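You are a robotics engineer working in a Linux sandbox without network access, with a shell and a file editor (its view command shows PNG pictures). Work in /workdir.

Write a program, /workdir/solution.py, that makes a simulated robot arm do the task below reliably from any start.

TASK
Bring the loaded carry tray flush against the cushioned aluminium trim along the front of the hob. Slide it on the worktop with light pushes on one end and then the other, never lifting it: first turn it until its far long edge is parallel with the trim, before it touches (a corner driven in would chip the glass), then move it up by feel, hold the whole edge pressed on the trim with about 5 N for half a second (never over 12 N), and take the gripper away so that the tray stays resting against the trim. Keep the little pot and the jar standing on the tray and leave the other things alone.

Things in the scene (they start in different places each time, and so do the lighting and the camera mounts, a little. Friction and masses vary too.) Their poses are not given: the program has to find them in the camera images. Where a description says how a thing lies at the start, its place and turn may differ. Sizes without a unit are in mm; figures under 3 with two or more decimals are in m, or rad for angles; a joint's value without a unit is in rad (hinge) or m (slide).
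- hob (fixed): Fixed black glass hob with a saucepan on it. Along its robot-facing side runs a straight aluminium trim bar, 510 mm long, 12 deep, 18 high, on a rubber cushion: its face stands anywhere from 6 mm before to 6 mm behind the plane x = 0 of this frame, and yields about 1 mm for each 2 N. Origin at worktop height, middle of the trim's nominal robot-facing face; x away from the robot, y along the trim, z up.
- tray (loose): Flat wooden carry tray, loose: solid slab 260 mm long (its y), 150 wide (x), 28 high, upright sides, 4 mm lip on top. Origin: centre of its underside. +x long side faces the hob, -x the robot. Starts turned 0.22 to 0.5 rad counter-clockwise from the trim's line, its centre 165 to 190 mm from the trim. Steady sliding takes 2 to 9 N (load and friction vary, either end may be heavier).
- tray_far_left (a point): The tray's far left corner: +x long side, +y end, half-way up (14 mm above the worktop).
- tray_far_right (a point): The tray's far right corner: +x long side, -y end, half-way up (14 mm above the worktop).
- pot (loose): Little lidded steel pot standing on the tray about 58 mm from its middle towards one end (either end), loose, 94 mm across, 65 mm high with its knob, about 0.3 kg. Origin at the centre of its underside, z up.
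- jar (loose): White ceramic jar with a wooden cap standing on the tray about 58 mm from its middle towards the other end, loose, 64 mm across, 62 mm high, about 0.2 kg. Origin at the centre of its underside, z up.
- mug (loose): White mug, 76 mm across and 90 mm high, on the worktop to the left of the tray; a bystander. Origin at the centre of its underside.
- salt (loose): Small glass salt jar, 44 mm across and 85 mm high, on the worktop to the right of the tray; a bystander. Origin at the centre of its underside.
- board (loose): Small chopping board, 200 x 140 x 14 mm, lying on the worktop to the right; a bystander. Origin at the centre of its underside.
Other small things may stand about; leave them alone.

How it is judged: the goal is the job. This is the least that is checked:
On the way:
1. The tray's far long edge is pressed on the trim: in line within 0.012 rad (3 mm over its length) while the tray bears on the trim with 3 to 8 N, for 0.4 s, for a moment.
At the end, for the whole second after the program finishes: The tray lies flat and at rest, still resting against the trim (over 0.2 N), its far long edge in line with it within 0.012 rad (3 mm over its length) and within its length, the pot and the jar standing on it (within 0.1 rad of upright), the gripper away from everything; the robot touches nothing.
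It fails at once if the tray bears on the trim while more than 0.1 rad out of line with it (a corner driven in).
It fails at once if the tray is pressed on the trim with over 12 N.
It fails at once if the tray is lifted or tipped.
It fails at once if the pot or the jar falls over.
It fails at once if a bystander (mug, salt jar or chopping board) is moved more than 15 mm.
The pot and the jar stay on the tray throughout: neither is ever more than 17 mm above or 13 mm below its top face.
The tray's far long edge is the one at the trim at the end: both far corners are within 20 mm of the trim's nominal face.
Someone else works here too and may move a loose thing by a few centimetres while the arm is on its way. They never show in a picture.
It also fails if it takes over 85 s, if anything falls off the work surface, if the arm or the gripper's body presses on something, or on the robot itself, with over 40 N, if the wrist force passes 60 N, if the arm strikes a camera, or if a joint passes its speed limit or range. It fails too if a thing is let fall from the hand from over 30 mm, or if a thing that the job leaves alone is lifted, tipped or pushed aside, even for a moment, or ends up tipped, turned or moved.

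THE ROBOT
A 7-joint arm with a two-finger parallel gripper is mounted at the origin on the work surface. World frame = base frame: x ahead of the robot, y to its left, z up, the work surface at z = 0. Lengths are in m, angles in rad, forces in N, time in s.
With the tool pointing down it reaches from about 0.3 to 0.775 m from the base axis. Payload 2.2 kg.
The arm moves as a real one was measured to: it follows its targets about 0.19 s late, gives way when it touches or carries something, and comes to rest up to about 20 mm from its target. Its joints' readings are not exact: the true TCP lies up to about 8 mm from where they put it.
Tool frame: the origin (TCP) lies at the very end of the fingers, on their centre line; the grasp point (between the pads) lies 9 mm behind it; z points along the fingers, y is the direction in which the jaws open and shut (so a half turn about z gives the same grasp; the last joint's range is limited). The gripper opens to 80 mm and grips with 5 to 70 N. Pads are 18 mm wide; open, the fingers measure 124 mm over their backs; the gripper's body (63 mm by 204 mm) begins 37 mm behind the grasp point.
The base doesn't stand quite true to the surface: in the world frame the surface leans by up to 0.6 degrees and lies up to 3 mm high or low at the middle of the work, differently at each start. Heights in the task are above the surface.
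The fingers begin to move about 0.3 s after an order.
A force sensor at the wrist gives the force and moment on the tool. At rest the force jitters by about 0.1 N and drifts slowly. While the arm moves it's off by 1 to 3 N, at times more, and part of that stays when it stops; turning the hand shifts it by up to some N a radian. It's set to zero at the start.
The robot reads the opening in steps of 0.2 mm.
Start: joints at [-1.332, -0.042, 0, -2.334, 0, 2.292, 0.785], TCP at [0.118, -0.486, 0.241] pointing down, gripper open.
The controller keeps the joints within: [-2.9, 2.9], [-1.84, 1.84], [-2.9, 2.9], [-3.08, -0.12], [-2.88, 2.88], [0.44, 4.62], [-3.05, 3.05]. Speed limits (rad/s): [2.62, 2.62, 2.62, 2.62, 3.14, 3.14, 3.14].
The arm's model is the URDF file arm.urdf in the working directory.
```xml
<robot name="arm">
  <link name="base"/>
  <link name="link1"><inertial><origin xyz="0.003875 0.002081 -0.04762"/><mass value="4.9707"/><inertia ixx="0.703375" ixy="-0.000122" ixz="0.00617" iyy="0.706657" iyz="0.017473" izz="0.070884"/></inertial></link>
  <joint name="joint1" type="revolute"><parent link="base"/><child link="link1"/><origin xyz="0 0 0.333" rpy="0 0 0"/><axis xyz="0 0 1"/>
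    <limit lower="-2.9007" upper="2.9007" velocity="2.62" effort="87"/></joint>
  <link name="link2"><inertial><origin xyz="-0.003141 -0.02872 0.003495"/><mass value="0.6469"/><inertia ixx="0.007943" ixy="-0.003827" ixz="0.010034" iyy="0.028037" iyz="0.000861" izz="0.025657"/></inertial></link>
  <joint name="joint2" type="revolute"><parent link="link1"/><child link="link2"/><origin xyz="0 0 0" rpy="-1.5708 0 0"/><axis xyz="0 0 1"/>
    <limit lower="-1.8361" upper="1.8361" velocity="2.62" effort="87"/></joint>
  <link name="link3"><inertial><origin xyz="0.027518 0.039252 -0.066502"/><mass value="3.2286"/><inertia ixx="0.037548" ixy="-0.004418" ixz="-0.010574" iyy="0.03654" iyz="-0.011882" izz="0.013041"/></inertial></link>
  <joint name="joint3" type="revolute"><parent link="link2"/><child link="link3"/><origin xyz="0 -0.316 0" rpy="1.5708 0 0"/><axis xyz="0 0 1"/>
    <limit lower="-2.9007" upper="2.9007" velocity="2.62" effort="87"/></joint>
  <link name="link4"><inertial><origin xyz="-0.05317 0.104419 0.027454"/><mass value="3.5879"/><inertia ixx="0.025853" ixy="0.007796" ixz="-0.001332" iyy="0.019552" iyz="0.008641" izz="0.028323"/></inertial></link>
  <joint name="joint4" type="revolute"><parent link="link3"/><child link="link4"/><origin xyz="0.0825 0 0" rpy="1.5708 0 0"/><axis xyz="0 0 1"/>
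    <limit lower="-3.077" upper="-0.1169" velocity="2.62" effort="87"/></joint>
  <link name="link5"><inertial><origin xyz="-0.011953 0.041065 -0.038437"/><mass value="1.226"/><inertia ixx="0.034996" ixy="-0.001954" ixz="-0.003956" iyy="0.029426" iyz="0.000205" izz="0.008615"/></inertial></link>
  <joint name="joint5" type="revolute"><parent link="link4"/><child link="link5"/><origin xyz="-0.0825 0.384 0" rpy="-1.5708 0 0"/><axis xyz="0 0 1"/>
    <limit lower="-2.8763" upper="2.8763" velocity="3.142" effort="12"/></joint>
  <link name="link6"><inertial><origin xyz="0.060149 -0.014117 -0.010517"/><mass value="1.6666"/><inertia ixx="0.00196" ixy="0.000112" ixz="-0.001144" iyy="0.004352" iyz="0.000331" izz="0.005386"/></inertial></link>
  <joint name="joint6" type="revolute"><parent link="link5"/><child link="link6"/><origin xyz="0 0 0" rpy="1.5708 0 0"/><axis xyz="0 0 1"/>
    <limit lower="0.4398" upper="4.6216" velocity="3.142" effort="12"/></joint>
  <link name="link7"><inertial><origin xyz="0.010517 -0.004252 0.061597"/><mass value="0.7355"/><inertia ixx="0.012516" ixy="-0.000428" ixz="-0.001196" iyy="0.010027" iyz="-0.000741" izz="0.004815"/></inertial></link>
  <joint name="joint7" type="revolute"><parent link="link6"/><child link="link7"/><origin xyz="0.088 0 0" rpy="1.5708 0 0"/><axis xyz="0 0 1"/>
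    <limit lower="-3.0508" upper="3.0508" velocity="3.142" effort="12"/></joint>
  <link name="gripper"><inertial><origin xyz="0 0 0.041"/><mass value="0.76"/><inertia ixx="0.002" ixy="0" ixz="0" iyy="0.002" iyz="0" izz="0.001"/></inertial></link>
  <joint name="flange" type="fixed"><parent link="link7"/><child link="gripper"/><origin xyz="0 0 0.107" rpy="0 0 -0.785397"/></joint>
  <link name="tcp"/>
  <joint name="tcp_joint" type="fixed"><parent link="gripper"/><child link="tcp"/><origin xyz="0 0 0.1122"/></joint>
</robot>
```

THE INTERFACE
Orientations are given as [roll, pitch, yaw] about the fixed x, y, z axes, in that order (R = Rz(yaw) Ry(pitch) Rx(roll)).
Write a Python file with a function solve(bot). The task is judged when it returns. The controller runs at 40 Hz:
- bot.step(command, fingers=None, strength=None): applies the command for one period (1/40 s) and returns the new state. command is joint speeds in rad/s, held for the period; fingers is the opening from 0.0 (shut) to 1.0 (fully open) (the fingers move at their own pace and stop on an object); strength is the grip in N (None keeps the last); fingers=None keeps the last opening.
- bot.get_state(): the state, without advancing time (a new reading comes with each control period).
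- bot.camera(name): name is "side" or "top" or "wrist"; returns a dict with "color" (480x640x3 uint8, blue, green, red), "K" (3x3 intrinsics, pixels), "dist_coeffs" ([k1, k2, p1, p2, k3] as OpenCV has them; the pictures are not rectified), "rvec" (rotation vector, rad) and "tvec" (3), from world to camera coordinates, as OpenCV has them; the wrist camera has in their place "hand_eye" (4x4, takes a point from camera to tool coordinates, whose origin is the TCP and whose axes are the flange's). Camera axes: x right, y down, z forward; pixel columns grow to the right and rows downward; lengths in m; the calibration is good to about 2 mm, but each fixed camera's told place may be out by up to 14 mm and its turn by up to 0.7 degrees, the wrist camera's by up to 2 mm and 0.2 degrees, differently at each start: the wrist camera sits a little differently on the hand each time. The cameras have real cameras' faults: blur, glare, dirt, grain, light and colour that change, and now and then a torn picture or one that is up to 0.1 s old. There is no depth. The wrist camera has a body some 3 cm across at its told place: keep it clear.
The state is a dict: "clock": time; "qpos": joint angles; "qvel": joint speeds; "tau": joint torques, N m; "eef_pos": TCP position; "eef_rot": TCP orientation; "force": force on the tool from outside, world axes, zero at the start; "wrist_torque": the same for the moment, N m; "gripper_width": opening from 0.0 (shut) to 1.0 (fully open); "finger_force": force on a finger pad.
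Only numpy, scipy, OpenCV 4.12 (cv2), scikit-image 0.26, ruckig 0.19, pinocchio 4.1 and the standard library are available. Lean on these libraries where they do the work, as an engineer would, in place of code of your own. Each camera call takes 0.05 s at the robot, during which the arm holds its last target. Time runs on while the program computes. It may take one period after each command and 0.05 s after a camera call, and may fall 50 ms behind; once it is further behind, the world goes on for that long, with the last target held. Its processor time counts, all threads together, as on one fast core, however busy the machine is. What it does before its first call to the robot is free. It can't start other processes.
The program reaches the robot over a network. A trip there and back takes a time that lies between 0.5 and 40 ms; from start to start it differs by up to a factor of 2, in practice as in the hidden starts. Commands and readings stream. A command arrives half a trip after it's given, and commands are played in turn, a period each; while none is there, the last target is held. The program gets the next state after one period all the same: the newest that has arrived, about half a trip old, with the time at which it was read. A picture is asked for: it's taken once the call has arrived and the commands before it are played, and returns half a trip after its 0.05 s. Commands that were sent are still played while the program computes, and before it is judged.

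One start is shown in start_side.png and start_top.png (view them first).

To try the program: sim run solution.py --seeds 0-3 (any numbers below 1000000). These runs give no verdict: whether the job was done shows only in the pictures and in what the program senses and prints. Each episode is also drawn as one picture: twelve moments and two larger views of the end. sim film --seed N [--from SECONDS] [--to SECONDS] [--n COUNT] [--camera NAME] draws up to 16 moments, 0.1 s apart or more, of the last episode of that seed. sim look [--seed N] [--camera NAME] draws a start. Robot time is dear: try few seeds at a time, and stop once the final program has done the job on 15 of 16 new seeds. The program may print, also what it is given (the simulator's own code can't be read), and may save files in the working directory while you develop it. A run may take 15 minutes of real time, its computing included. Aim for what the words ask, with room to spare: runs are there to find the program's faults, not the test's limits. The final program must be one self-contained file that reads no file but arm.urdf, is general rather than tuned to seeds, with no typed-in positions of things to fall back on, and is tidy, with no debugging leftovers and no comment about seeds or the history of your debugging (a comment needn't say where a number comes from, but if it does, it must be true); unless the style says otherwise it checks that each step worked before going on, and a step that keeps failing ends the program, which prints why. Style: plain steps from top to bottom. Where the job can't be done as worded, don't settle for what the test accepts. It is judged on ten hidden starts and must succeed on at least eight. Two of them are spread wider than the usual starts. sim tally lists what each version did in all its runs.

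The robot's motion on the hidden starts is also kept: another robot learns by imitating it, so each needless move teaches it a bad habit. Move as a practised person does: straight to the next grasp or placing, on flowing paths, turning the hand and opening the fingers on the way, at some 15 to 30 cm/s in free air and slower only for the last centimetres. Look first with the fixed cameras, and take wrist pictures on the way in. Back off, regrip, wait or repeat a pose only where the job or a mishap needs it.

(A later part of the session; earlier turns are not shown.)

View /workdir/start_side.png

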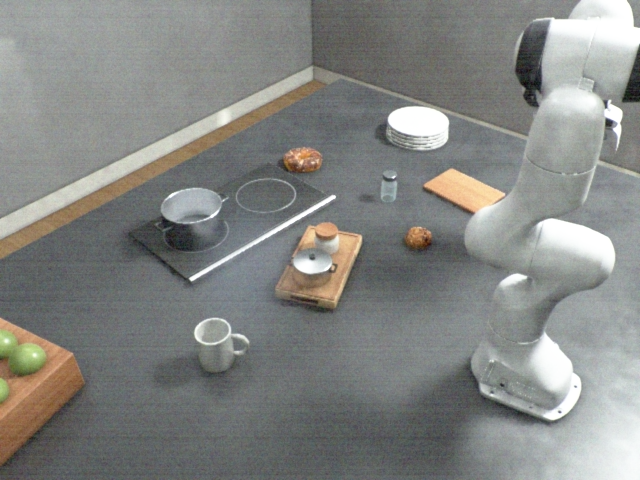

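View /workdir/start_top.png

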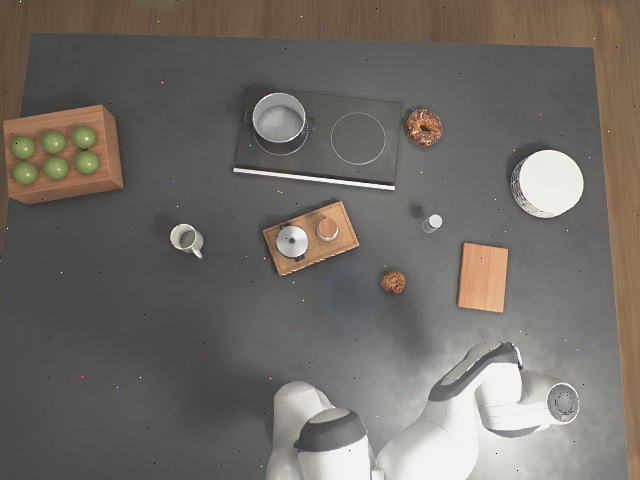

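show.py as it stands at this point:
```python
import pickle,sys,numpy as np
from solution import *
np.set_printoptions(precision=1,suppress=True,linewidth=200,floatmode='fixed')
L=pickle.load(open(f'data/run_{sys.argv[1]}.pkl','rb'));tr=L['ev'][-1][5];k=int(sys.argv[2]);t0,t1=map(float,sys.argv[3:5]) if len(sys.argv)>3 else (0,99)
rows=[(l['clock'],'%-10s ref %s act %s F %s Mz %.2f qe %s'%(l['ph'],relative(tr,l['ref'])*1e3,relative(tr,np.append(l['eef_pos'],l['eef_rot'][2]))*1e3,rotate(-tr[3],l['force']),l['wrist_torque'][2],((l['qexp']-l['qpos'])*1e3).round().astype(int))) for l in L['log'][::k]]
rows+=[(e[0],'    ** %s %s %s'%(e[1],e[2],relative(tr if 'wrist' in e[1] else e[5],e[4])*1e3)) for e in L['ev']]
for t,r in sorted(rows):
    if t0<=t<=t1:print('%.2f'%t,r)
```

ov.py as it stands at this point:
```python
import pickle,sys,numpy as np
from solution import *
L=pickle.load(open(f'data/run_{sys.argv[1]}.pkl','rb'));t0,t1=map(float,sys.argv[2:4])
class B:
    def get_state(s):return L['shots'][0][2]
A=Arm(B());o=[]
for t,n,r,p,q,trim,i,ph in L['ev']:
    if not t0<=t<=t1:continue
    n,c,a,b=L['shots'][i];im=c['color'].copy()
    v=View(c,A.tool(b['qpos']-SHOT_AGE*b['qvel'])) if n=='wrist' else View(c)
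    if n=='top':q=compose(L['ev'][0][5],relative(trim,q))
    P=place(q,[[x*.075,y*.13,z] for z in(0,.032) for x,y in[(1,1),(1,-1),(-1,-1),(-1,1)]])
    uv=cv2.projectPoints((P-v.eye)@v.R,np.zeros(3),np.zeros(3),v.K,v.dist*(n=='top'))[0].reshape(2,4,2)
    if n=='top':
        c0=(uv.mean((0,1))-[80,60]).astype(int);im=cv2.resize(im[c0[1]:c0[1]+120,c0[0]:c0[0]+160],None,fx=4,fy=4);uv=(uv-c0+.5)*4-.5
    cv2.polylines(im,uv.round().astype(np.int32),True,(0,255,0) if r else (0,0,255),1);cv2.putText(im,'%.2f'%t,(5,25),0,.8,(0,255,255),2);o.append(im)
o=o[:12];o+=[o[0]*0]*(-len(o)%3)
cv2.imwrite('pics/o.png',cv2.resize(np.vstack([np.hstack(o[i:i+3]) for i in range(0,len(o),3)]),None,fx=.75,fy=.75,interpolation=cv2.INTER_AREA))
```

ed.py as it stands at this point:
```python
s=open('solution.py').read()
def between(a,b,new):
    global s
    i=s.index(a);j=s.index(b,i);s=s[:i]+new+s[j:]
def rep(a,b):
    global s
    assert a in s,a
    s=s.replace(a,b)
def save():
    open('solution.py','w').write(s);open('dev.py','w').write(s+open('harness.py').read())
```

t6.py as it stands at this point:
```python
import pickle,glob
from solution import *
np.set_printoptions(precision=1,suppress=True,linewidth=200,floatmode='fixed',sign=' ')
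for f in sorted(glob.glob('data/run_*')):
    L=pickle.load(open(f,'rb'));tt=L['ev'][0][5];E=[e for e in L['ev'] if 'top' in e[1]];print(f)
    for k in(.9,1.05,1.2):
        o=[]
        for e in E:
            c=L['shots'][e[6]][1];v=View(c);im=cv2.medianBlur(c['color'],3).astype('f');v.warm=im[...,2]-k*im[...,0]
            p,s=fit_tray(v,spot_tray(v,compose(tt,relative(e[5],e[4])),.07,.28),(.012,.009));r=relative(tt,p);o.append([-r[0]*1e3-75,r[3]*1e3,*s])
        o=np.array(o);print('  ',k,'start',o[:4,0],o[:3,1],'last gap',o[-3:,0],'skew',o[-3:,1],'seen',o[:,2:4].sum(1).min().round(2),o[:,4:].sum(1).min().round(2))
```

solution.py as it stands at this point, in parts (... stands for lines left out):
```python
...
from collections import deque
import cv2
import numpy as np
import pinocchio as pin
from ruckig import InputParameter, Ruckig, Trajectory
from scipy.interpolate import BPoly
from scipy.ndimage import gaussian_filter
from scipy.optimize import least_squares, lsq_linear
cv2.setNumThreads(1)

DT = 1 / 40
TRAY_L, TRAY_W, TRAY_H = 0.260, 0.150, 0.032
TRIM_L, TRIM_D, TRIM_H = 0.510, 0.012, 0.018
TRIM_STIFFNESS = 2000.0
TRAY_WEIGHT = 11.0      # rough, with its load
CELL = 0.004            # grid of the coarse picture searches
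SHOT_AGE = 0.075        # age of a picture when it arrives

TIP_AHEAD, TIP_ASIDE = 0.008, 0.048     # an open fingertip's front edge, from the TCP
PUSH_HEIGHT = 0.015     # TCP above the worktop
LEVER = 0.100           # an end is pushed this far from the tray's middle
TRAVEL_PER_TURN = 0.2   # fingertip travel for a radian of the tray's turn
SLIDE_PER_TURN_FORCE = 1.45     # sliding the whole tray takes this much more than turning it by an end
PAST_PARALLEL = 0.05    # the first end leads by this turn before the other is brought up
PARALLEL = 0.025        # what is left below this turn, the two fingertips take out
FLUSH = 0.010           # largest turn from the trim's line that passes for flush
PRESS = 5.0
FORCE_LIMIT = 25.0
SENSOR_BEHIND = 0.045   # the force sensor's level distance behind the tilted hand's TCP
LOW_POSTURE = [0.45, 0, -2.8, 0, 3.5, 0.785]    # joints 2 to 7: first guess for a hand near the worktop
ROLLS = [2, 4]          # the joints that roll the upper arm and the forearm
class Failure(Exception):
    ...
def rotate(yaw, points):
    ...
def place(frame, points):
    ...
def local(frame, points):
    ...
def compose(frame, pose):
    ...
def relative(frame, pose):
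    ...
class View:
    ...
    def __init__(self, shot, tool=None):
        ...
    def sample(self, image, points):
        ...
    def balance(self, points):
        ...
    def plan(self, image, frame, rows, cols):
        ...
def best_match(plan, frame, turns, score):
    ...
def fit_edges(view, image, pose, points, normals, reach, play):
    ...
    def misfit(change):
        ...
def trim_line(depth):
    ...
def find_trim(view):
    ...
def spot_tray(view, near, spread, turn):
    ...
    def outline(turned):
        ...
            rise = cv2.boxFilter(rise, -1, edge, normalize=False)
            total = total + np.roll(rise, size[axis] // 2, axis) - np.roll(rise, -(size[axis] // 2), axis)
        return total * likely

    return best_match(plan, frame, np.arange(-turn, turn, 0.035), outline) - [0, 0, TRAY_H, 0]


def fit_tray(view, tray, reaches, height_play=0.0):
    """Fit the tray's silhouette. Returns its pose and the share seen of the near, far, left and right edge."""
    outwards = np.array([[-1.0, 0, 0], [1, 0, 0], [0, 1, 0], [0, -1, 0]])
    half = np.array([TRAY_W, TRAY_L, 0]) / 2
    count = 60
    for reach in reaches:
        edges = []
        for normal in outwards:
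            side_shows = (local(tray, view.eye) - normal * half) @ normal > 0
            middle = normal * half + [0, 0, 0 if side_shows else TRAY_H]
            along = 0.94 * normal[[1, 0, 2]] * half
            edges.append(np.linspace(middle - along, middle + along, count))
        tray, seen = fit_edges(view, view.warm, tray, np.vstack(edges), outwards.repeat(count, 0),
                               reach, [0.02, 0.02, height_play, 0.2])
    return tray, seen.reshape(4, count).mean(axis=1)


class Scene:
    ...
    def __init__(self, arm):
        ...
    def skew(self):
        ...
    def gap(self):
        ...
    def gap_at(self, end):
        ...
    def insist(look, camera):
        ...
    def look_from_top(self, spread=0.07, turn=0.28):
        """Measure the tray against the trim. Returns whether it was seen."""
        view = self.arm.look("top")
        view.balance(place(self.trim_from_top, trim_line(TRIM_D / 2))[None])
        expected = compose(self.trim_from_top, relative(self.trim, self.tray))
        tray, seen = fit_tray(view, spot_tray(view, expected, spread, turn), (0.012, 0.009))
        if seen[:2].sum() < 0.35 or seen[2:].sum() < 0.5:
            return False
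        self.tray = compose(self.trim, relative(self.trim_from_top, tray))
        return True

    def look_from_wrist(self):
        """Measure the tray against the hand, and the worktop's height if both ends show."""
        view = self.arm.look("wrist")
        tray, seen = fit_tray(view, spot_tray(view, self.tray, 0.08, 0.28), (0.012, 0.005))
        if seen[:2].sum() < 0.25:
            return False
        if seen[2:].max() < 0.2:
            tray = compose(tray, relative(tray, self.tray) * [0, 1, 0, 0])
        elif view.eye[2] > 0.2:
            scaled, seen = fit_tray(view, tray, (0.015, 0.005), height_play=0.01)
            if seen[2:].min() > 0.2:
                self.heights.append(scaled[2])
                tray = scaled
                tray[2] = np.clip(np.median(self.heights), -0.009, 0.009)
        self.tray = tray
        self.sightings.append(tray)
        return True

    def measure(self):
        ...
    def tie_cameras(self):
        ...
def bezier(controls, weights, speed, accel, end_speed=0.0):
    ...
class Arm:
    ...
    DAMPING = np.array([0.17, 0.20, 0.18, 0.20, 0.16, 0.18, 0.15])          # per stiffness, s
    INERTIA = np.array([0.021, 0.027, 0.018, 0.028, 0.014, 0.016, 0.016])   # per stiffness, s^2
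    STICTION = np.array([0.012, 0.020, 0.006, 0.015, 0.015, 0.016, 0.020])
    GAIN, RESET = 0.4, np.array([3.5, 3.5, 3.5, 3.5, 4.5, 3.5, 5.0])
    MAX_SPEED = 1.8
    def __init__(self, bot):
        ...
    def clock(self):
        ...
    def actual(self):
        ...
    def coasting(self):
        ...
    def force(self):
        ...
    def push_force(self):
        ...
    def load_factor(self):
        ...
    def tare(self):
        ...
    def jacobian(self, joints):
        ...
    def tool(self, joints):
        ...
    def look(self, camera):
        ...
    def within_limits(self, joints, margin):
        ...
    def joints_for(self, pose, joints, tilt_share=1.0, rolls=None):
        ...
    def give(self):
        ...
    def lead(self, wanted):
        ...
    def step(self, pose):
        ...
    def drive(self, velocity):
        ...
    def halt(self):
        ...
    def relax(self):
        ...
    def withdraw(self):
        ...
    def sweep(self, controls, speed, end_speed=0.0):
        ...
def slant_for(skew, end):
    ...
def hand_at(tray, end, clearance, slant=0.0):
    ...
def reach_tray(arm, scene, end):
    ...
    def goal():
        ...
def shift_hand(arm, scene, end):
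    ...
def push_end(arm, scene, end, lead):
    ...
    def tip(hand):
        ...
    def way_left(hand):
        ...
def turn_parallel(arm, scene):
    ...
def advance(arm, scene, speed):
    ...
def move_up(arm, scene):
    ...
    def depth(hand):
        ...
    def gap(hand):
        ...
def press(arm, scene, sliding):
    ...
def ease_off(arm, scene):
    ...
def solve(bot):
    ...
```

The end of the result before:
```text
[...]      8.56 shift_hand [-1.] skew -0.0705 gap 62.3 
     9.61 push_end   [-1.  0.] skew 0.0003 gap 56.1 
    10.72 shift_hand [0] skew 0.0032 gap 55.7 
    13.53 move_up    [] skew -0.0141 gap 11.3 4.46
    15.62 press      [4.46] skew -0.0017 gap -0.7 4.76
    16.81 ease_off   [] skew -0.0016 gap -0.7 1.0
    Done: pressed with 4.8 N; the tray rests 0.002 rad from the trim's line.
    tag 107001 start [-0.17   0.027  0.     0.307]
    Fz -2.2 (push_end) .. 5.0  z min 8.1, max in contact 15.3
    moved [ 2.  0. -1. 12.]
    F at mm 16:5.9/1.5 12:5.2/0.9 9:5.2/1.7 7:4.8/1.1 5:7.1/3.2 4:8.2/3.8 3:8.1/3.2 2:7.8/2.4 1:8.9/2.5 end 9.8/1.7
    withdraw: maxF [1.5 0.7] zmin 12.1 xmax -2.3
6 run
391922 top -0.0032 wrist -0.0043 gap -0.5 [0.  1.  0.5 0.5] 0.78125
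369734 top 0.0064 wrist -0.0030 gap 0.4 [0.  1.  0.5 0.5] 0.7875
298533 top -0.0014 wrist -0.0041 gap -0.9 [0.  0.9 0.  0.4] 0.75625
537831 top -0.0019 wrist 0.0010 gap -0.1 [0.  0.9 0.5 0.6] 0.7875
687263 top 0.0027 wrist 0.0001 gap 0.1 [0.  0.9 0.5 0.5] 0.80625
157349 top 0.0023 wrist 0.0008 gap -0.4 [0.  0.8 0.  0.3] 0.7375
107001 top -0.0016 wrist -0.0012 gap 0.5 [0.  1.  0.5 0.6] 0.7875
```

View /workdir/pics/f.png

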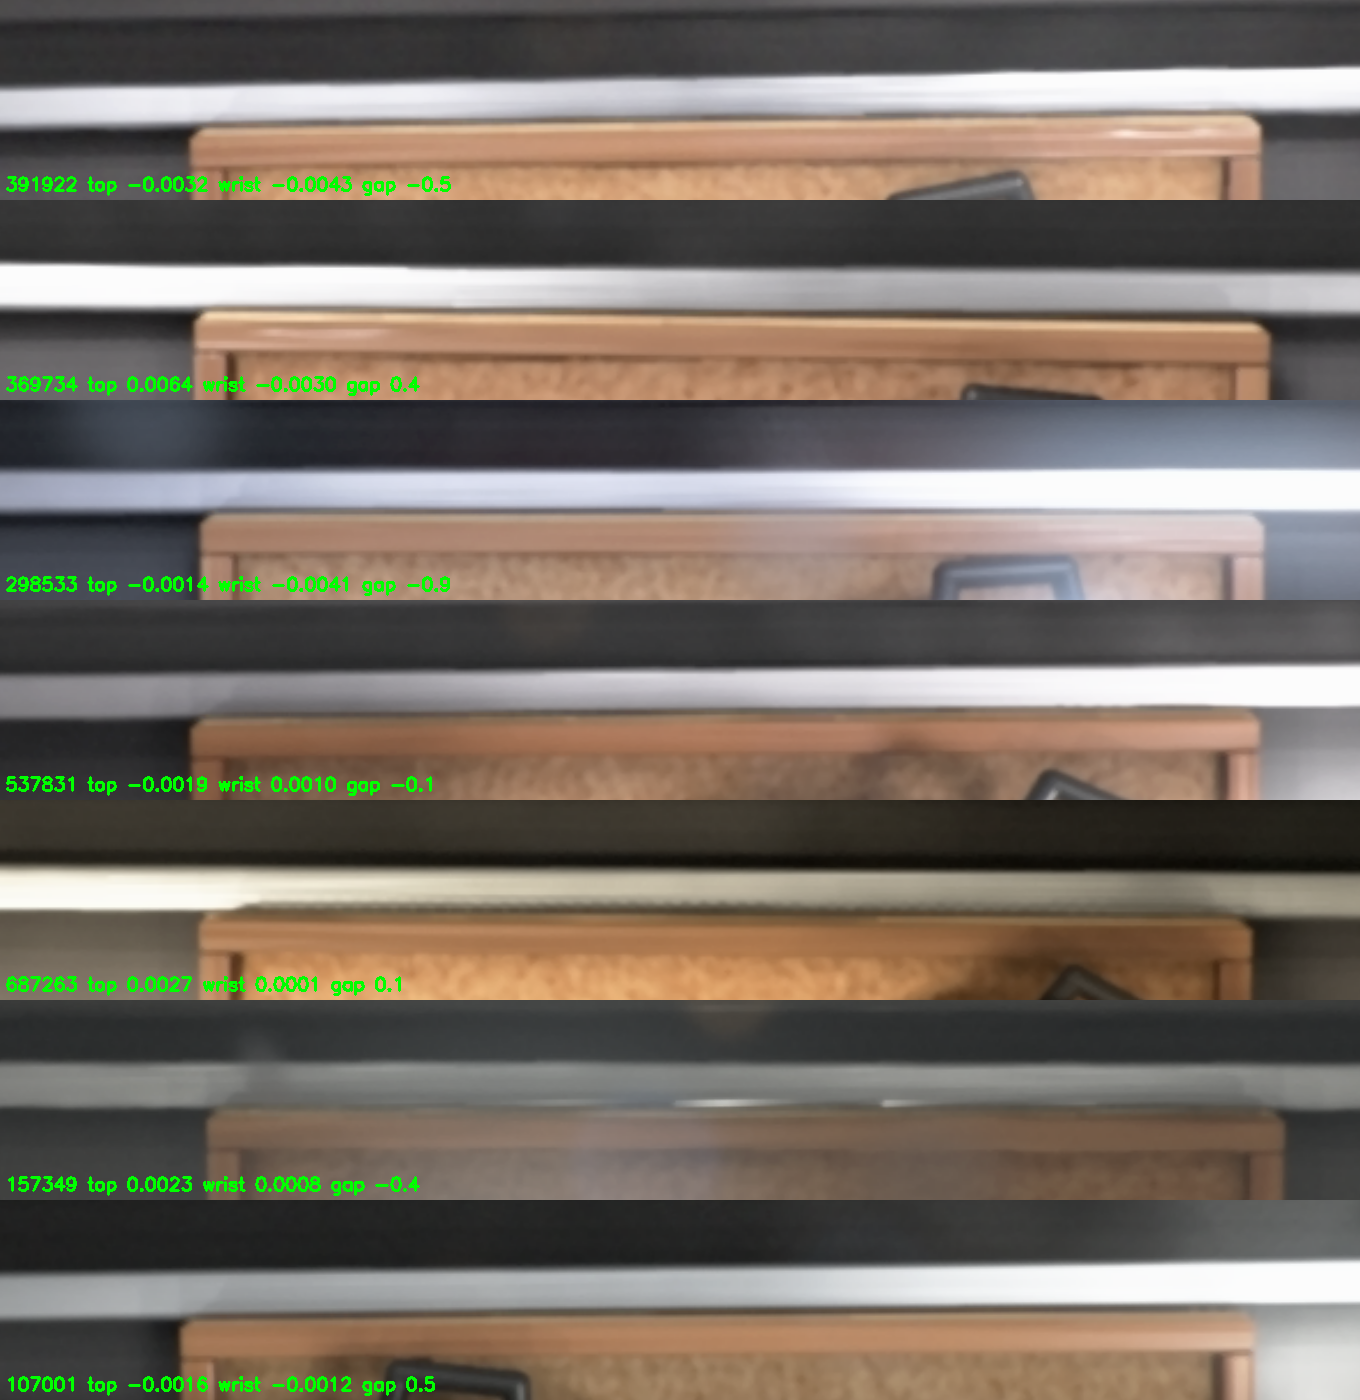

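```bash
cd /workdir; python3 - <<'E'
import pickle,numpy as np
np.set_printoptions(precision=2,suppress=True,linewidth=200)
for t in '537831 687263 157349 107001'.split():
    L=pickle.load(open(f'data/run_{t}.pkl','rb'));v=np.array([abs(l['qvel']) for l in L['log']]);i=v.max(1).argmax();print(t,L['log'][i]['clock'],v[i],L['log'][i]['qpos'],'until end',v[[l['clock']<17 for l in L['log']]].max(0))
    c=np.array([l['clock'] for l in L['log']]);d=np.diff(c);print(c[:-1][d>.11],d[d>.11])
E
python3 show.py 157349 5 7 16; python3 ov.py 157349 11.9 17
```

View /workdir/pics/o.png

```text
537831 18.7583 [1.74 0.03 1.88 0.22 0.87 0.84 0.7 ] [ 1.02  0.1  -0.7  -2.78  0.82  3.18  0.35] until end [0.84 1.1  0.13 0.44 0.75 1.34 0.25]
[4.38] [0.15]
687263 18.1917 [1.76 0.08 1.85 0.1  0.8  0.74 0.49] [-0.97  0.09  0.62 -2.78 -0.9   3.17  1.28] until end [0.75 1.01 0.13 0.56 0.78 0.96 0.28]
[3.94] [0.15]
157349 18.95 [1.7  0.11 1.83 0.28 0.01 0.91 0.18] [ 1.12  0.22 -0.68 -2.71  0.63  3.23  0.66] until end [0.83 0.92 0.47 0.42 0.75 1.06 0.23]
[4.51] [0.14]
107001 19.1083 [1.75 0.26 1.86 0.26 0.89 0.44 0.36] [ 0.74  0.05 -0.66 -2.76  0.75  3.11  0.25] until end [0.76 0.97 0.07 0.41 0.72 1.06 0.22]
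[ 4.28 15.49] [0.15 0.15]
7.08 push_end   ref [-226.9   70.4   18.2  -33.5] act [-231.2   69.0   17.9  -17.5] F [-8.3 -1.5  5.5] Mz 0.09 qe [-3 -1  1  1 -5  2 -3]
7.20 push_end   ref [-225.6   71.0   18.2  -47.5] act [-229.3   69.5   18.9  -32.2] F [-3.7  0.1 -2.2] Mz 0.14 qe [-3  3  3  4 -6  4  0]
7.29     ** look_from_top True [-150.7   15.6    3.2  -32.2]
7.43     ** look_from_top True [-149.0   16.0    3.2  -47.1]
7.46 shift_hand ref [-222.6   70.9   18.2  -49.6] act [-224.3   72.0   18.5  -55.6] F [-6.0  0.5 -0.1] Mz 0.10 qe [-4  2 -2  3 -6 -2 -4]
7.58 shift_hand ref [-223.6   70.9   18.2  -49.5] act [-222.2   72.6   18.8  -58.9] F [-4.5 -0.6 -1.2] Mz -0.11 qe [-17   0  12  -5 -11  12  -5]
7.71 shift_hand ref [-227.8   68.5   18.2  -46.6] act [-222.1   72.6   18.1  -59.0] F [-5.1  0.2  2.4] Mz -0.04 qe [-17  -3  13  -8 -11  13  -5]
7.83 shift_hand ref [-233.7   60.0   18.2  -36.6] act [-222.1   72.5   18.9  -57.7] F [-3.4  0.4 -3.2] Mz -0.06 qe [-22  -5  18 -12 -15  13  -4]
7.96 shift_hand ref [-239.8   45.4   18.2  -19.6] act [-223.3   71.3   19.1  -36.3] F [-2.9  2.7  0.4] Mz 0.13 qe [ -3 -11   0 -14   1 -12  -4]
8.08 shift_hand ref [-245.3   26.4   18.2    2.5] act [-225.7   60.0   18.1  -15.5] F [-0.7  1.8 -0.4] Mz 0.11 qe [ 25 -17 -17 -12  18 -31  -4]
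8.21 shift_hand ref [-249.1    6.2   18.2   25.7] act [-229.0   36.3   18.1   -2.9] F [ 0.3 -0.6 -0.5] Mz 0.01 qe [ 33 -15  -6  -7  24 -26  -4]
8.33 shift_hand ref [-250.7  -11.6   18.2   46.2] act [-234.9   12.1   19.2   22.1] F [-0.1 -1.5  0.2] Mz -0.03 qe [ 29  -7   6  -2  28 -16   1]
8.46 shift_hand ref [-250.0  -24.3   18.2   60.6] act [-242.2   -6.4   20.5   61.0] F [-0.0 -0.8 -0.4] Mz -0.02 qe [20  3  7  1 22 -4 19]
8.58 shift_hand ref [-247.3  -31.1   18.2   68.2] act [-246.8  -19.4   22.2   78.2] F [ 0.2 -0.7  0.3] Mz -0.02 qe [ 9 12  2  1 14  3 19]
8.71 shift_hand ref [-244.4  -32.8   18.2   70.0] act [-248.1  -28.7   22.6   78.7] F [-0.6 -0.9  0.2] Mz -0.00 qe [ 2 14 -1  1  8  5 10]
8.80     ** look_from_top True [-144.8   14.9    3.2  -82.7]
8.90 push_end   ref [-241.0  -33.5   18.2   70.0] act [-246.9  -35.7   21.4   71.4] F [ 0.5 -1.0  0.0] Mz -0.02 qe [ 2 13 -4  3  4  7  4]
9.03 push_end   ref [-236.5  -34.8   18.2   70.0] act [-247.0  -36.3   19.2   70.9] F [ 0.0 -0.6  0.0] Mz 0.01 qe [ 3  9 -6  7  2  6  3]
9.19     ** look_from_top True [-145.2   15.6    3.2  -78.9]
9.22 push_end   ref [-231.7  -36.2   18.2   70.0] act [-240.4  -37.7   17.1   66.5] F [-0.2 -0.4 -0.4] Mz 0.01 qe [10  0 -6  5  0 -1  1]
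9.34 push_end   ref [-227.6  -37.4   18.2   70.0] act [-237.8  -39.2   15.9   64.7] F [-3.3  0.7  2.6] Mz -0.08 qe [11 -2 -6  8  0 -1  0]
9.47 push_end   ref [-224.7  -38.2   18.2   70.0] act [-237.8  -39.2   15.7   67.0] F [-5.7  0.6  4.2] Mz -0.17 qe [ 7  1 -6 16 -2 -5 -2]
9.58     ** look_from_top True [-146.2   15.6    3.2  -57.0]
9.66 push_end   ref [-222.8  -38.7   18.2   70.0] act [-233.6  -41.0   15.9   65.4] F [-3.5 -0.9  0.5] Mz -0.22 qe [-1  4  1 18 -3  0 -4]
9.78 push_end   ref [-226.1  -39.3   18.2   70.0] act [-228.8  -42.3   16.1   63.1] F [-4.2 -1.3 -0.2] Mz -0.30 qe [-2  1  6  3 -1 12 -4]
9.88     ** look_from_top True [-141.6   16.2    3.2   -6.8]
9.97 shift_hand ref [-226.4  -39.2   18.2   70.0] act [-226.7  -43.0   15.6   64.7] F [-6.1 -1.5  4.3] Mz -0.36 qe [ 3 -3  6 -3  5 12 -3]
10.10 shift_hand ref [-229.3  -38.6   18.2   69.1] act [-226.7  -43.0   15.6   65.7] F [-5.4 -1.4  3.0] Mz -0.32 qe [ 4 -3  6 -3  5 12 -2]
10.22 shift_hand ref [-235.2  -33.1   18.2   61.6] act [-227.0  -42.4   16.4   67.0] F [-1.7 -1.9 -1.4] Mz -0.17 qe [ 5 -3  6 -4  9 11  0]
10.35 shift_hand ref [-239.6  -20.9   18.2   44.9] act [-227.1  -37.2   19.7   61.8] F [-0.4 -1.6 -0.0] Mz -0.02 qe [  6  -4   0  -4   4 -12   4]
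10.47 shift_hand ref [-240.9   -6.0   18.2   24.5] act [-228.5  -25.0   23.7   43.6] F [ 1.3 -1.2  0.3] Mz -0.03 qe [ -6   3  -3  -8 -11 -15   5]
10.60 shift_hand ref [-238.6    7.4   18.2    6.2] act [-235.5   -8.0   23.7   21.6] F [0.4 0.0 0.2] Mz 0.03 qe [-17   6  -7  -8 -20 -10  -1]
10.72 shift_hand ref [-233.8   14.9   18.2   -4.2] act [-243.7    7.4   20.2    3.3] F [-0.4 -0.3 -0.1] Mz 0.02 qe [-20   7 -11  -3 -21   3  -7]
10.85 shift_hand ref [-229.9   16.7   18.2   -6.7] act [-243.5   15.8   18.6   -5.1] F [-0.2  0.3  0.3] Mz 0.03 qe [-15   5  -5   0 -12   5  -8]
10.99     ** look_from_top True [-141.1   16.3    3.2   -5.1]
11.04 move_up    ref [-227.7   16.8   18.2   -6.0] act [-233.9   16.5   17.6  -11.6] F [ 1.0 -0.6 -0.2] Mz 0.02 qe [ 5  0  3  2  6  0 -9]
11.17 move_up    ref [-224.4   16.8   18.2   -1.8] act [-230.1   15.6   17.0   -5.7] F [ 0.3 -1.2 -0.1] Mz -0.01 qe [ 6 -2  4  5  4 -3 -3]
11.29 move_up    ref [-220.7   16.8   18.2    0.1] act [-227.2   16.9   17.1    8.2] F [ 0.1 -0.6  0.2] Mz 0.01 qe [-1 -3  4  4 -2 -3  8]
11.36     ** look_from_top True [-141.2   16.2    3.2   -5.4]
11.48 move_up    ref [-217.0   16.8   18.2   -1.7] act [-222.1   17.6   17.7    9.0] F [-4.0  0.6  2.9] Mz -0.04 qe [-7 -1  3  0 -7  4  9]
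11.61 move_up    ref [-213.3   16.8   18.2   -3.9] act [-222.0   17.5   17.6    9.0] F [-5.7  0.6  4.1] Mz -0.08 qe [-10   1   1   5  -7   0   7]
11.72     ** look_from_top True [-141.2   16.3    3.2   -3.8]
11.80 move_up    ref [-207.6   16.8   18.2   -5.4] act [-221.6   17.4   17.7    6.1] F [-8.7  1.1  3.8] Mz -0.07 qe [-9  9 -3 15 -6  3  4]
11.93 move_up    ref [-200.9   16.8   18.2   -5.6] act [-218.7   16.7   18.1    0.9] F [-7.8  1.1 -0.0] Mz 0.12 qe [-8 13 -1 17 -6 10  2]
12.09     ** look_from_top True [-131.4   12.8    3.2   -2.3]
12.12 move_up    ref [-194.1   16.8   18.2   -4.4] act [-204.7   15.5   18.3   -4.2] F [-8.1  0.6  3.8] Mz 0.05 qe [-1  8  4  4  6 14 -3]
12.24 move_up    ref [-187.2   16.8   18.2   -2.0] act [-196.7   14.6   18.3   -5.6] F [-5.8 -0.5 -0.4] Mz 0.06 qe [ 6  3  1  1  9  5 -4]
12.37 move_up    ref [-180.7   16.8   18.2    0.2] act [-191.2   14.0   18.6   -2.8] F [-6.2 -0.9 -0.7] Mz -0.05 qe [ 3  5  4  1  4 10  0]
12.46     ** look_from_top True [-107.6   12.6    3.2   14.9]
12.56 move_up    ref [-175.7   16.8   18.2   -2.0] act [-183.5   14.5   18.3   -3.7] F [-8.2 -0.8  2.2] Mz -0.11 qe [ 2  2  0  4 -2 -4 -1]
12.68 move_up    ref [-172.0   16.8   18.2   -7.1] act [-179.5   14.5   18.8   -3.3] F [-6.4 -1.3 -1.0] Mz -0.13 qe [ 0  5  1  5 -3  4  2]
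12.82     ** look_from_top True [-96.3  12.9   3.2 -12.3]
12.88 move_up    ref [-169.6   16.8   18.2   -9.8] act [-172.6   16.3   18.5   -6.1] F [-6.9 -2.9  3.0] Mz -0.32 qe [ 3  2 -3  1  0  1  3]
13.00 move_up    ref [-167.8   16.8   18.2   -5.9] act [-170.5   16.6   18.8   -6.2] F [-6.2 -2.0  0.5] Mz -0.26 qe [0 3 0 2 0 2 3]
13.12 move_up    ref [-166.3   16.8   18.2   -1.4] act [-168.6   16.8   18.8   -7.1] F [-7.1 -1.6  1.9] Mz -0.23 qe [-2  2  2  1 -2  4  2]
13.19     ** look_from_top True [-88.9  14.5   3.2 -11.0]
13.32 move_up    ref [-164.8   16.8   18.2    2.6] act [-166.4   17.1   18.8   -5.1] F [-6.7 -2.0  0.8] Mz -0.28 qe [-6  1  4  0 -5  2 -2]
13.44 move_up    ref [-163.3   16.8   18.2    5.0] act [-165.2   17.2   18.8   -0.3] F [-7.3 -1.8  1.7] Mz -0.35 qe [-8  1  6  0 -3  2 -3]
13.58     ** look_from_top True [-83.2  16.6   3.2 -28.1]
13.63 move_up    ref [-161.8   16.8   18.2    7.3] act [-162.6   17.0   18.9    6.7] F [-6.4 -1.6  0.3] Mz -0.30 qe [-8  0  7 -2  1  3 -2]
13.76 move_up    ref [-160.3   16.8   18.2   14.9] act [-161.1   17.0   18.7    9.7] F [-8.2 -1.9  3.9] Mz -0.42 qe [-7 -1  7 -3  1  3  0]
13.88 move_up    ref [-158.8   16.8   18.2   21.2] act [-160.8   16.8   18.6   13.3] F [-8.8 -1.3  4.3] Mz -0.43 qe [-6  0  5 -1  0  2 -1]
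14.01 press      ref [-157.4   16.8   18.2   24.7] act [-159.2   16.7   19.0   20.7] F [-5.2 -1.8 -1.0] Mz -0.32 qe [-9  1  8 -1 -2  4  1]
14.13 press      ref [-156.3   16.8   18.2   25.1] act [-157.7   16.6   18.7   24.5] F [-10.4  -1.7   7.3] Mz -0.53 qe [-1  1  2 -1  1  3  0]
14.26 press      ref [-155.3   16.8   18.2   24.2] act [-157.6   16.7   18.7   24.0] F [-9.1 -2.2  3.7] Mz -0.52 qe [ 1  3 -1  2  0  2 -1]
14.38 press      ref [-154.3   16.8   18.2   23.3] act [-157.5   16.7   18.7   24.1] F [-9.7 -1.7  3.7] Mz -0.53 qe [ 0  4 -2  5  0  0 -2]
14.53     ** look_from_top True [-78.5  16.9   3.2  14.9]
14.57 press      ref [-153.3   16.8   18.2   22.8] act [-156.4   16.4   18.8   22.9] F [-11.1  -0.0   3.4] Mz -0.42 qe [ 0  6 -1  6  1  4 -1]
14.70 press      ref [-152.3   16.8   18.2   22.7] act [-155.9   16.3   18.9   18.7] F [-10.9   0.3   1.5] Mz -0.26 qe [-8  7  6  5 -6 11 -1]
14.82 press      ref [-151.7   16.8   18.2   22.7] act [-155.6   16.3   19.1   14.0] F [-9.3 -0.3 -0.9] Mz -0.14 qe [-21   8  15   4 -16  18  -1]
14.97     ** look_from_top True [-77.4  17.1   3.2  12.6]
15.02 press      ref [-151.1   16.8   18.2   22.7] act [-155.4   16.4   19.1   13.1] F [-11.4   1.4   0.8] Mz -0.03 qe [-21   8  15   6 -18  17  -2]
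15.14 press      ref [-150.9   16.8   18.2   22.7] act [-155.4   16.3   19.1   12.0] F [-11.9   1.7   1.5] Mz 0.03 qe [-22   9  14   7 -19  17  -2]
15.27 press      ref [-150.8   16.8   18.2   22.7] act [-155.1   16.4   19.2    8.4] F [-9.9  1.7 -1.1] Mz 0.14 qe [-23   9  15   7 -23  18  -2]
15.38     ** look_from_top True [-76.5  18.5   3.2   7.6]
15.46 press      ref [-150.6   16.8   18.2   22.7] act [-154.3   16.6   19.1    5.1] F [-11.6   1.6   1.8] Mz 0.13 qe [-24   8  15   5 -25  20  -3]
15.62     ** look_from_top True [-76.2  18.6   3.2   5.4]
15.65 ease_off   ref [-150.4   16.8   18.2   22.7] act [-154.2   16.7   19.2    4.0] F [-10.8   1.6  -0.1] Mz 0.18 qe [-27   9  18   5 -28  20  -3]
15.78 ease_off   ref [-150.4   16.8   18.2   22.7] act [-154.3   16.6   19.1    3.9] F [-10.4   2.1   1.2] Mz 0.23 qe [-27   8  17   5 -28  20  -3]
15.90 ease_off   ref [-150.4   16.8   18.2   22.7] act [-154.3   16.6   19.0    3.9] F [-10.2   2.2   1.8] Mz 0.24 qe [-27   8  17   5 -28  20  -3]
```

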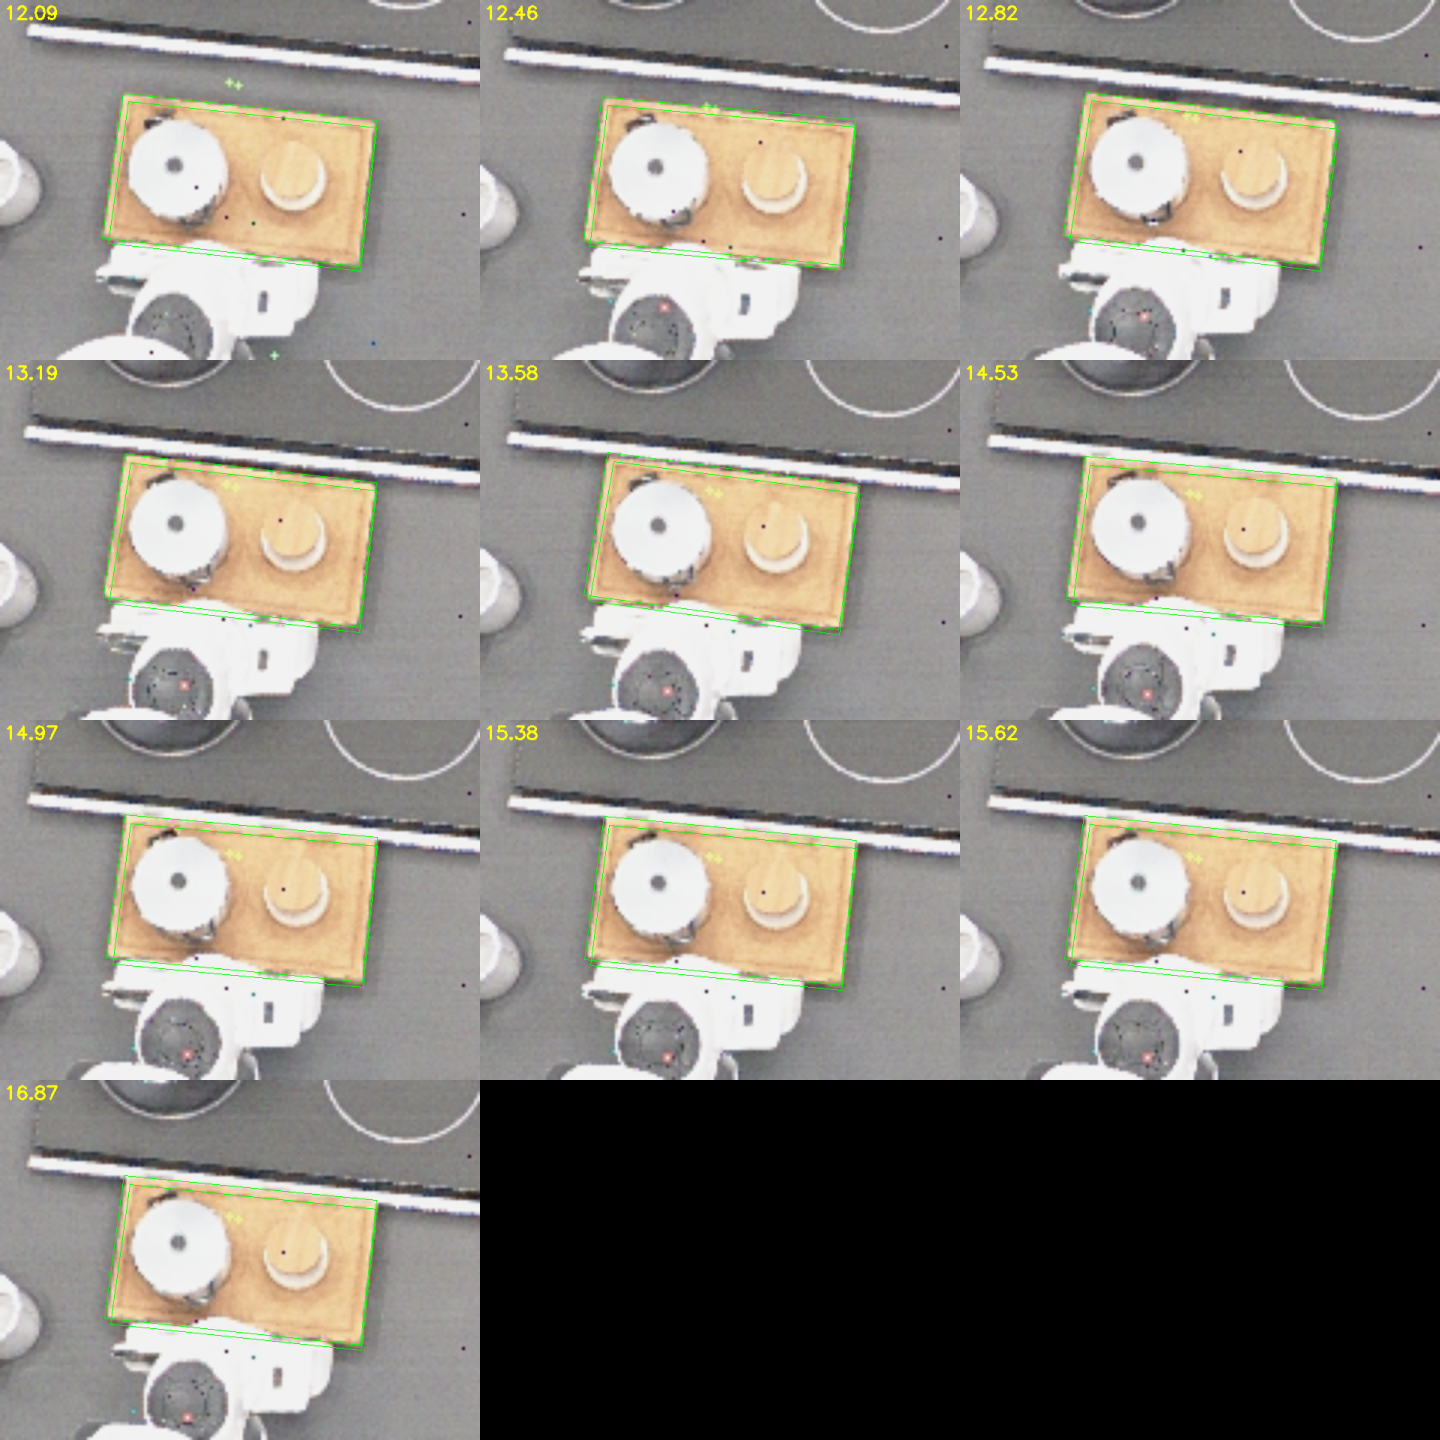

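```bash
cd /workdir; cat > e10.py <<'E'
from ed import *
between("def fit_tray","    half = np.array",'''def fit_tray(view, tray, sides, reaches, height_play=0.0):
    """Fit some sides of the tray's silhouette. Returns its pose and the share seen of each side."""
    outwards = np.array(sides, float)
''')
rep("seen.reshape(4, count)","seen.reshape(-1, count)")
rep("CELL = 0.004 ","NEAR, FAR, LEFT, RIGHT = (-1, 0, 0), (1, 0, 0), (0, 1, 0), (0, -1, 0)     # the tray's sides\nCELL = 0.004 ")
between("        tray, seen = fit_tray(view, spot_tray(view, expected","            return False",'''        tray = spot_tray(view, expected, spread, turn)
        tray, (far, left, right) = fit_tray(view, tray, [FAR, LEFT, RIGHT], (0.012, 0.009))
        if far < 0.35 or left + right < 0.5:
''')
rep('"""Measure the tray against the trim. Returns whether it was seen."""','"""Measure the tray against the trim, by the sides that the hand does not hide. Returns whether it was seen."""')
between("        tray, seen = fit_tray(view, spot_tray(view, self.tray","        self.tray = tray\n        self.sightings",'''        sides, overview = [NEAR, FAR, LEFT, RIGHT], view.eye[2] > 0.2
        tray = spot_tray(view, self.tray, 0.09, 0.32)
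        tray, (near, far, left, right) = fit_tray(view, tray, sides, (0.012, 0.005))
        end_shows = max(left, right) > 0.2
        if near + far < 0.25 or (overview and not end_shows):
            return False
        if not end_shows:
            tray = compose(tray, relative(tray, self.tray) * [0, 1, 0, 0])
        if overview:
            scaled, (_, _, left, right) = fit_tray(view, tray, sides, (0.015, 0.005), height_play=0.01)
            if min(left, right) > 0.2:
                self.heights.append(scaled[2])
                tray = scaled
                tray[2] = np.clip(np.median(self.heights), -0.009, 0.009)
''')
save()
E
python3 e10.py; cat > t7.py <<'E'
import pickle,glob
from solution import *
np.set_printoptions(precision=0,suppress=True,linewidth=220,floatmode='fixed',sign=' ')
for f in sorted(glob.glob('data/run_*')):
    L=pickle.load(open(f,'rb'));tt=L['ev'][0][5];E=[e for e in L['ev'] if 'top' in e[1]];print(f)
    for sides in([FAR,LEFT,RIGHT,NEAR],[FAR,LEFT,RIGHT]):
        o=[]
        for e in E:
            n,c,a,b=L['shots'][e[6]];v=View(c);v.balance(place(tt,trim_line(.006))[None])
            p,s=fit_tray(v,spot_tray(v,compose(tt,relative(e[5],e[4])),.07,.28),sides,(.012,.009));r=relative(tt,p);o.append([-r[0]*1e3-75,r[3]*1e3,(r[3]-b['eef_rot'][2]+L['trim'][3])*1e3,s[0]*100])
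        o=np.array(o);m=np.array([e[7]=='move_up' for e in E]);m[np.argmax(m):np.argmax(m)+2]=0;k=[e[7] in('press','ease_off','let_go') for e in E]
        print('  ',o[:3,1],'gap',o[m,0],'off',o[m,2],'| end',o[k,0],o[k,1],o[:,3].min().round())
E
python3 t7.py | tr -d .
```

```text
data/run_037945pkl
   [ 475  474  476] gap [ 35  18  11] off [-6 -4 -2] | end [-1 -1 -2 -2 -2] [ 1  3  5  4  3] 1000
   [ 475  475  475] gap [ 35  19  11] off [-6 -4 -2] | end [-0 -1 -2 -2 -2] [ 2  2  4  4  2] 1000
data/run_107001pkl
   [ 307  318  317] gap [ 51  31  18  11] off [ -3 -12 -16 -23] | end [ 1  0 -0 -0 -1 -1 -1] [-10  -6  -3  -2  -2  -2  -2] 530
   [ 307  307  307] gap [ 51  32  18  12] off [ -3 -12 -16 -23] | end [ 2  1  0 -0 -0 -0 -0] [-10  -5  -3  -2  -2  -2  -2] 880
data/run_156304pkl
   [ 235  235  235] gap [ 52  35  18  12] off [-2 -3 -2 -2] | end [-1 -1] [-3 -0] 850
   [ 235  235  235] gap [ 52  35  18  12] off [-3 -3 -2 -2] | end [-1 -1] [-3 -0] 850
data/run_157349pkl
   [ 355  355  355] gap [ 56  34  21  14   8] off [  1  -6  -7  -4 -33] | end [ 3  2  1  1  1] [ 15  13   7   5   2] 680
   [ 356  356  356] gap [ 57  35  21  14   9] off [  2  -4  -6  -4 -31] | end [ 4  3  2  1  1] [ 15  13   7   6   3] 730
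data/run_296298pkl
   [ 373  374  374] gap [ 23  16] off [ 3 -8] | end [-3] [ 3] 570
   [ 374  374  374] gap [ 23  17] off [ 4 -8] | end [-1] [ 0] 920
data/run_298533pkl
   [ 346  346  346] gap [ 57  38  22  13] off [-1 -2 -5 -4] | end [ 0 -0 -1 -1 -1] [ 1 -2 -1 -1 -1] 870
   [ 346  346  346] gap [ 57  39  22  13] off [-1 -2 -6 -4] | end [ 1 -0 -1 -1 -1] [ 0 -2 -2 -2 -2] 870
data/run_369734pkl
   [ 429  429  429] gap [ 41  24  13] off [ 4 -0  4] | end [ 2  0 -0 -0 -0] [-1  3  5  6  6] 1000
   [ 430  431  430] gap [ 41  24  13] off [ 4 -1  2] | end [ 2  0 -0 -0 -0] [-1  3  5  6  5] 920
data/run_377332pkl
   [ 476  477  477] gap [ 42  24  15   9] off [  1  -6  -8 -11] | end [ 1  0 -1 -1 -1] [ 1  1  3  2  2] 920
   [ 475  475  475] gap [ 43  25  15  10] off [  1  -6  -8 -10] | end [ 1  0 -0 -0 -0] [ 2  2  2  1  2] 920
data/run_385076pkl
   [ 342  344  344] gap [ 62  43  27  15  10] off [ 3  2 -0 -0  1] | end [-3 -3] [-3 -3] 270
   [ 342  342  342] gap [ 62  43  27  15  11] off [ 3  2  1 -1  1] | end [-2 -2] [ 0 -1] 850
data/run_391922pkl
   [ 348  348  347] gap [ 51  33  17  10] off [-19 -30 -10 -12] | end [ 0 -1 -1 -1 -1] [-4 -3 -5 -4 -3] 880
   [ 348  347  347] gap [ 51  33  17  11] off [-20 -31 -11 -13] | end [ 1 -1 -1 -1 -1] [-5 -4 -5 -4 -4] 880
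data/run_426416pkl
   [ 446  446  446] gap [ 23] off [-3] | end [ 2  2] [ 1  2] 920
   [ 445  445  445] gap [ 24] off [-3] | end [ 2  2] [ 2  3] 930
data/run_447290pkl
   [ 411  410  409] gap [ 31  18] off [ 8 -2] | end [-1 -1] [-1 -3] 970
   [ 410  410  410] gap [ 32  19] off [ 8 -3] | end [-0 -0] [-2 -3] 950
data/run_483781pkl
   [ 227  225  226] gap [ 44  26  14  10] off [ 8  5  5  0] | end [-2 -3] [-3 -3] 900
   [ 226  226  226] gap [ 45  27  15  10] off [ 9  5  4  1] | end [-2 -2] [-3 -5] 930
data/run_537831pkl
   [ 231  235  235] gap [ 75  56  39  20  13   7] off [ -8  -6   1  -0  -2 -17] | end [ 0  0 -0 -1 -0] [ 0 -1 -3 -2 -2] 350
   [ 234  235  234] gap [ 75  56  40  20  13  10] off [-7 -5 -3  0 -2 -9] | end [ 1  1  0 -0  0] [ 2  1 -3 -3 -2] 820
data/run_576836pkl
   [ 485  487  485] gap [ 27] off [-5] | end [-2 -2] [ 3  3] 930
   [ 485  485  484] gap [ 27] off [-5] | end [-2 -2] [ 2  2] 920
data/run_649181pkl
   [ 461  461  461] gap [ 36  17] off [ 7  5] | end [-1 -1] [-7 -1] 850
   [ 461  461  461] gap [ 36  17] off [ 8  5] | end [-0 -1] [-2 -1] 850
data/run_687263pkl
   [ 428  429  428] gap [ 40  21  13  10] off [-3  7  3  1] | end [ 1  0 -0 -0 -0] [-3 -1 -1 -2  2] 400
   [ 430  430  430] gap [ 40  21  14  10] off [-3  7  2  1] | end [ 2  1  0 -0  0] [-3 -1 -0 -1  5] 920
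data/run_788203pkl
   [ 301  302  300] gap [ 54  37  20  12] off [-14 -39 -36 -38] | end [-2 -3 -3 -4 -3] [ 2  5  2  2  3] 870
   [ 299  299  299] gap [ 55  37  21  12] off [-15 -39 -37 -38] | end [-2 -3 -3 -3 -3] [ 3  2  1  0  0] 880
data/run_807032pkl
   [ 374  374  374] gap [ 46  24  16  12] off [  9  45  34  35] | end [ 2  1  0  0  0] [-7  0 -3 -4 -4] 570
   [ 373  373  374] gap [ 46  24  16  12] off [  8  44  34  35] | end [ 2  1  0  0  0] [-8 -1 -4 -4 -5] 570
```

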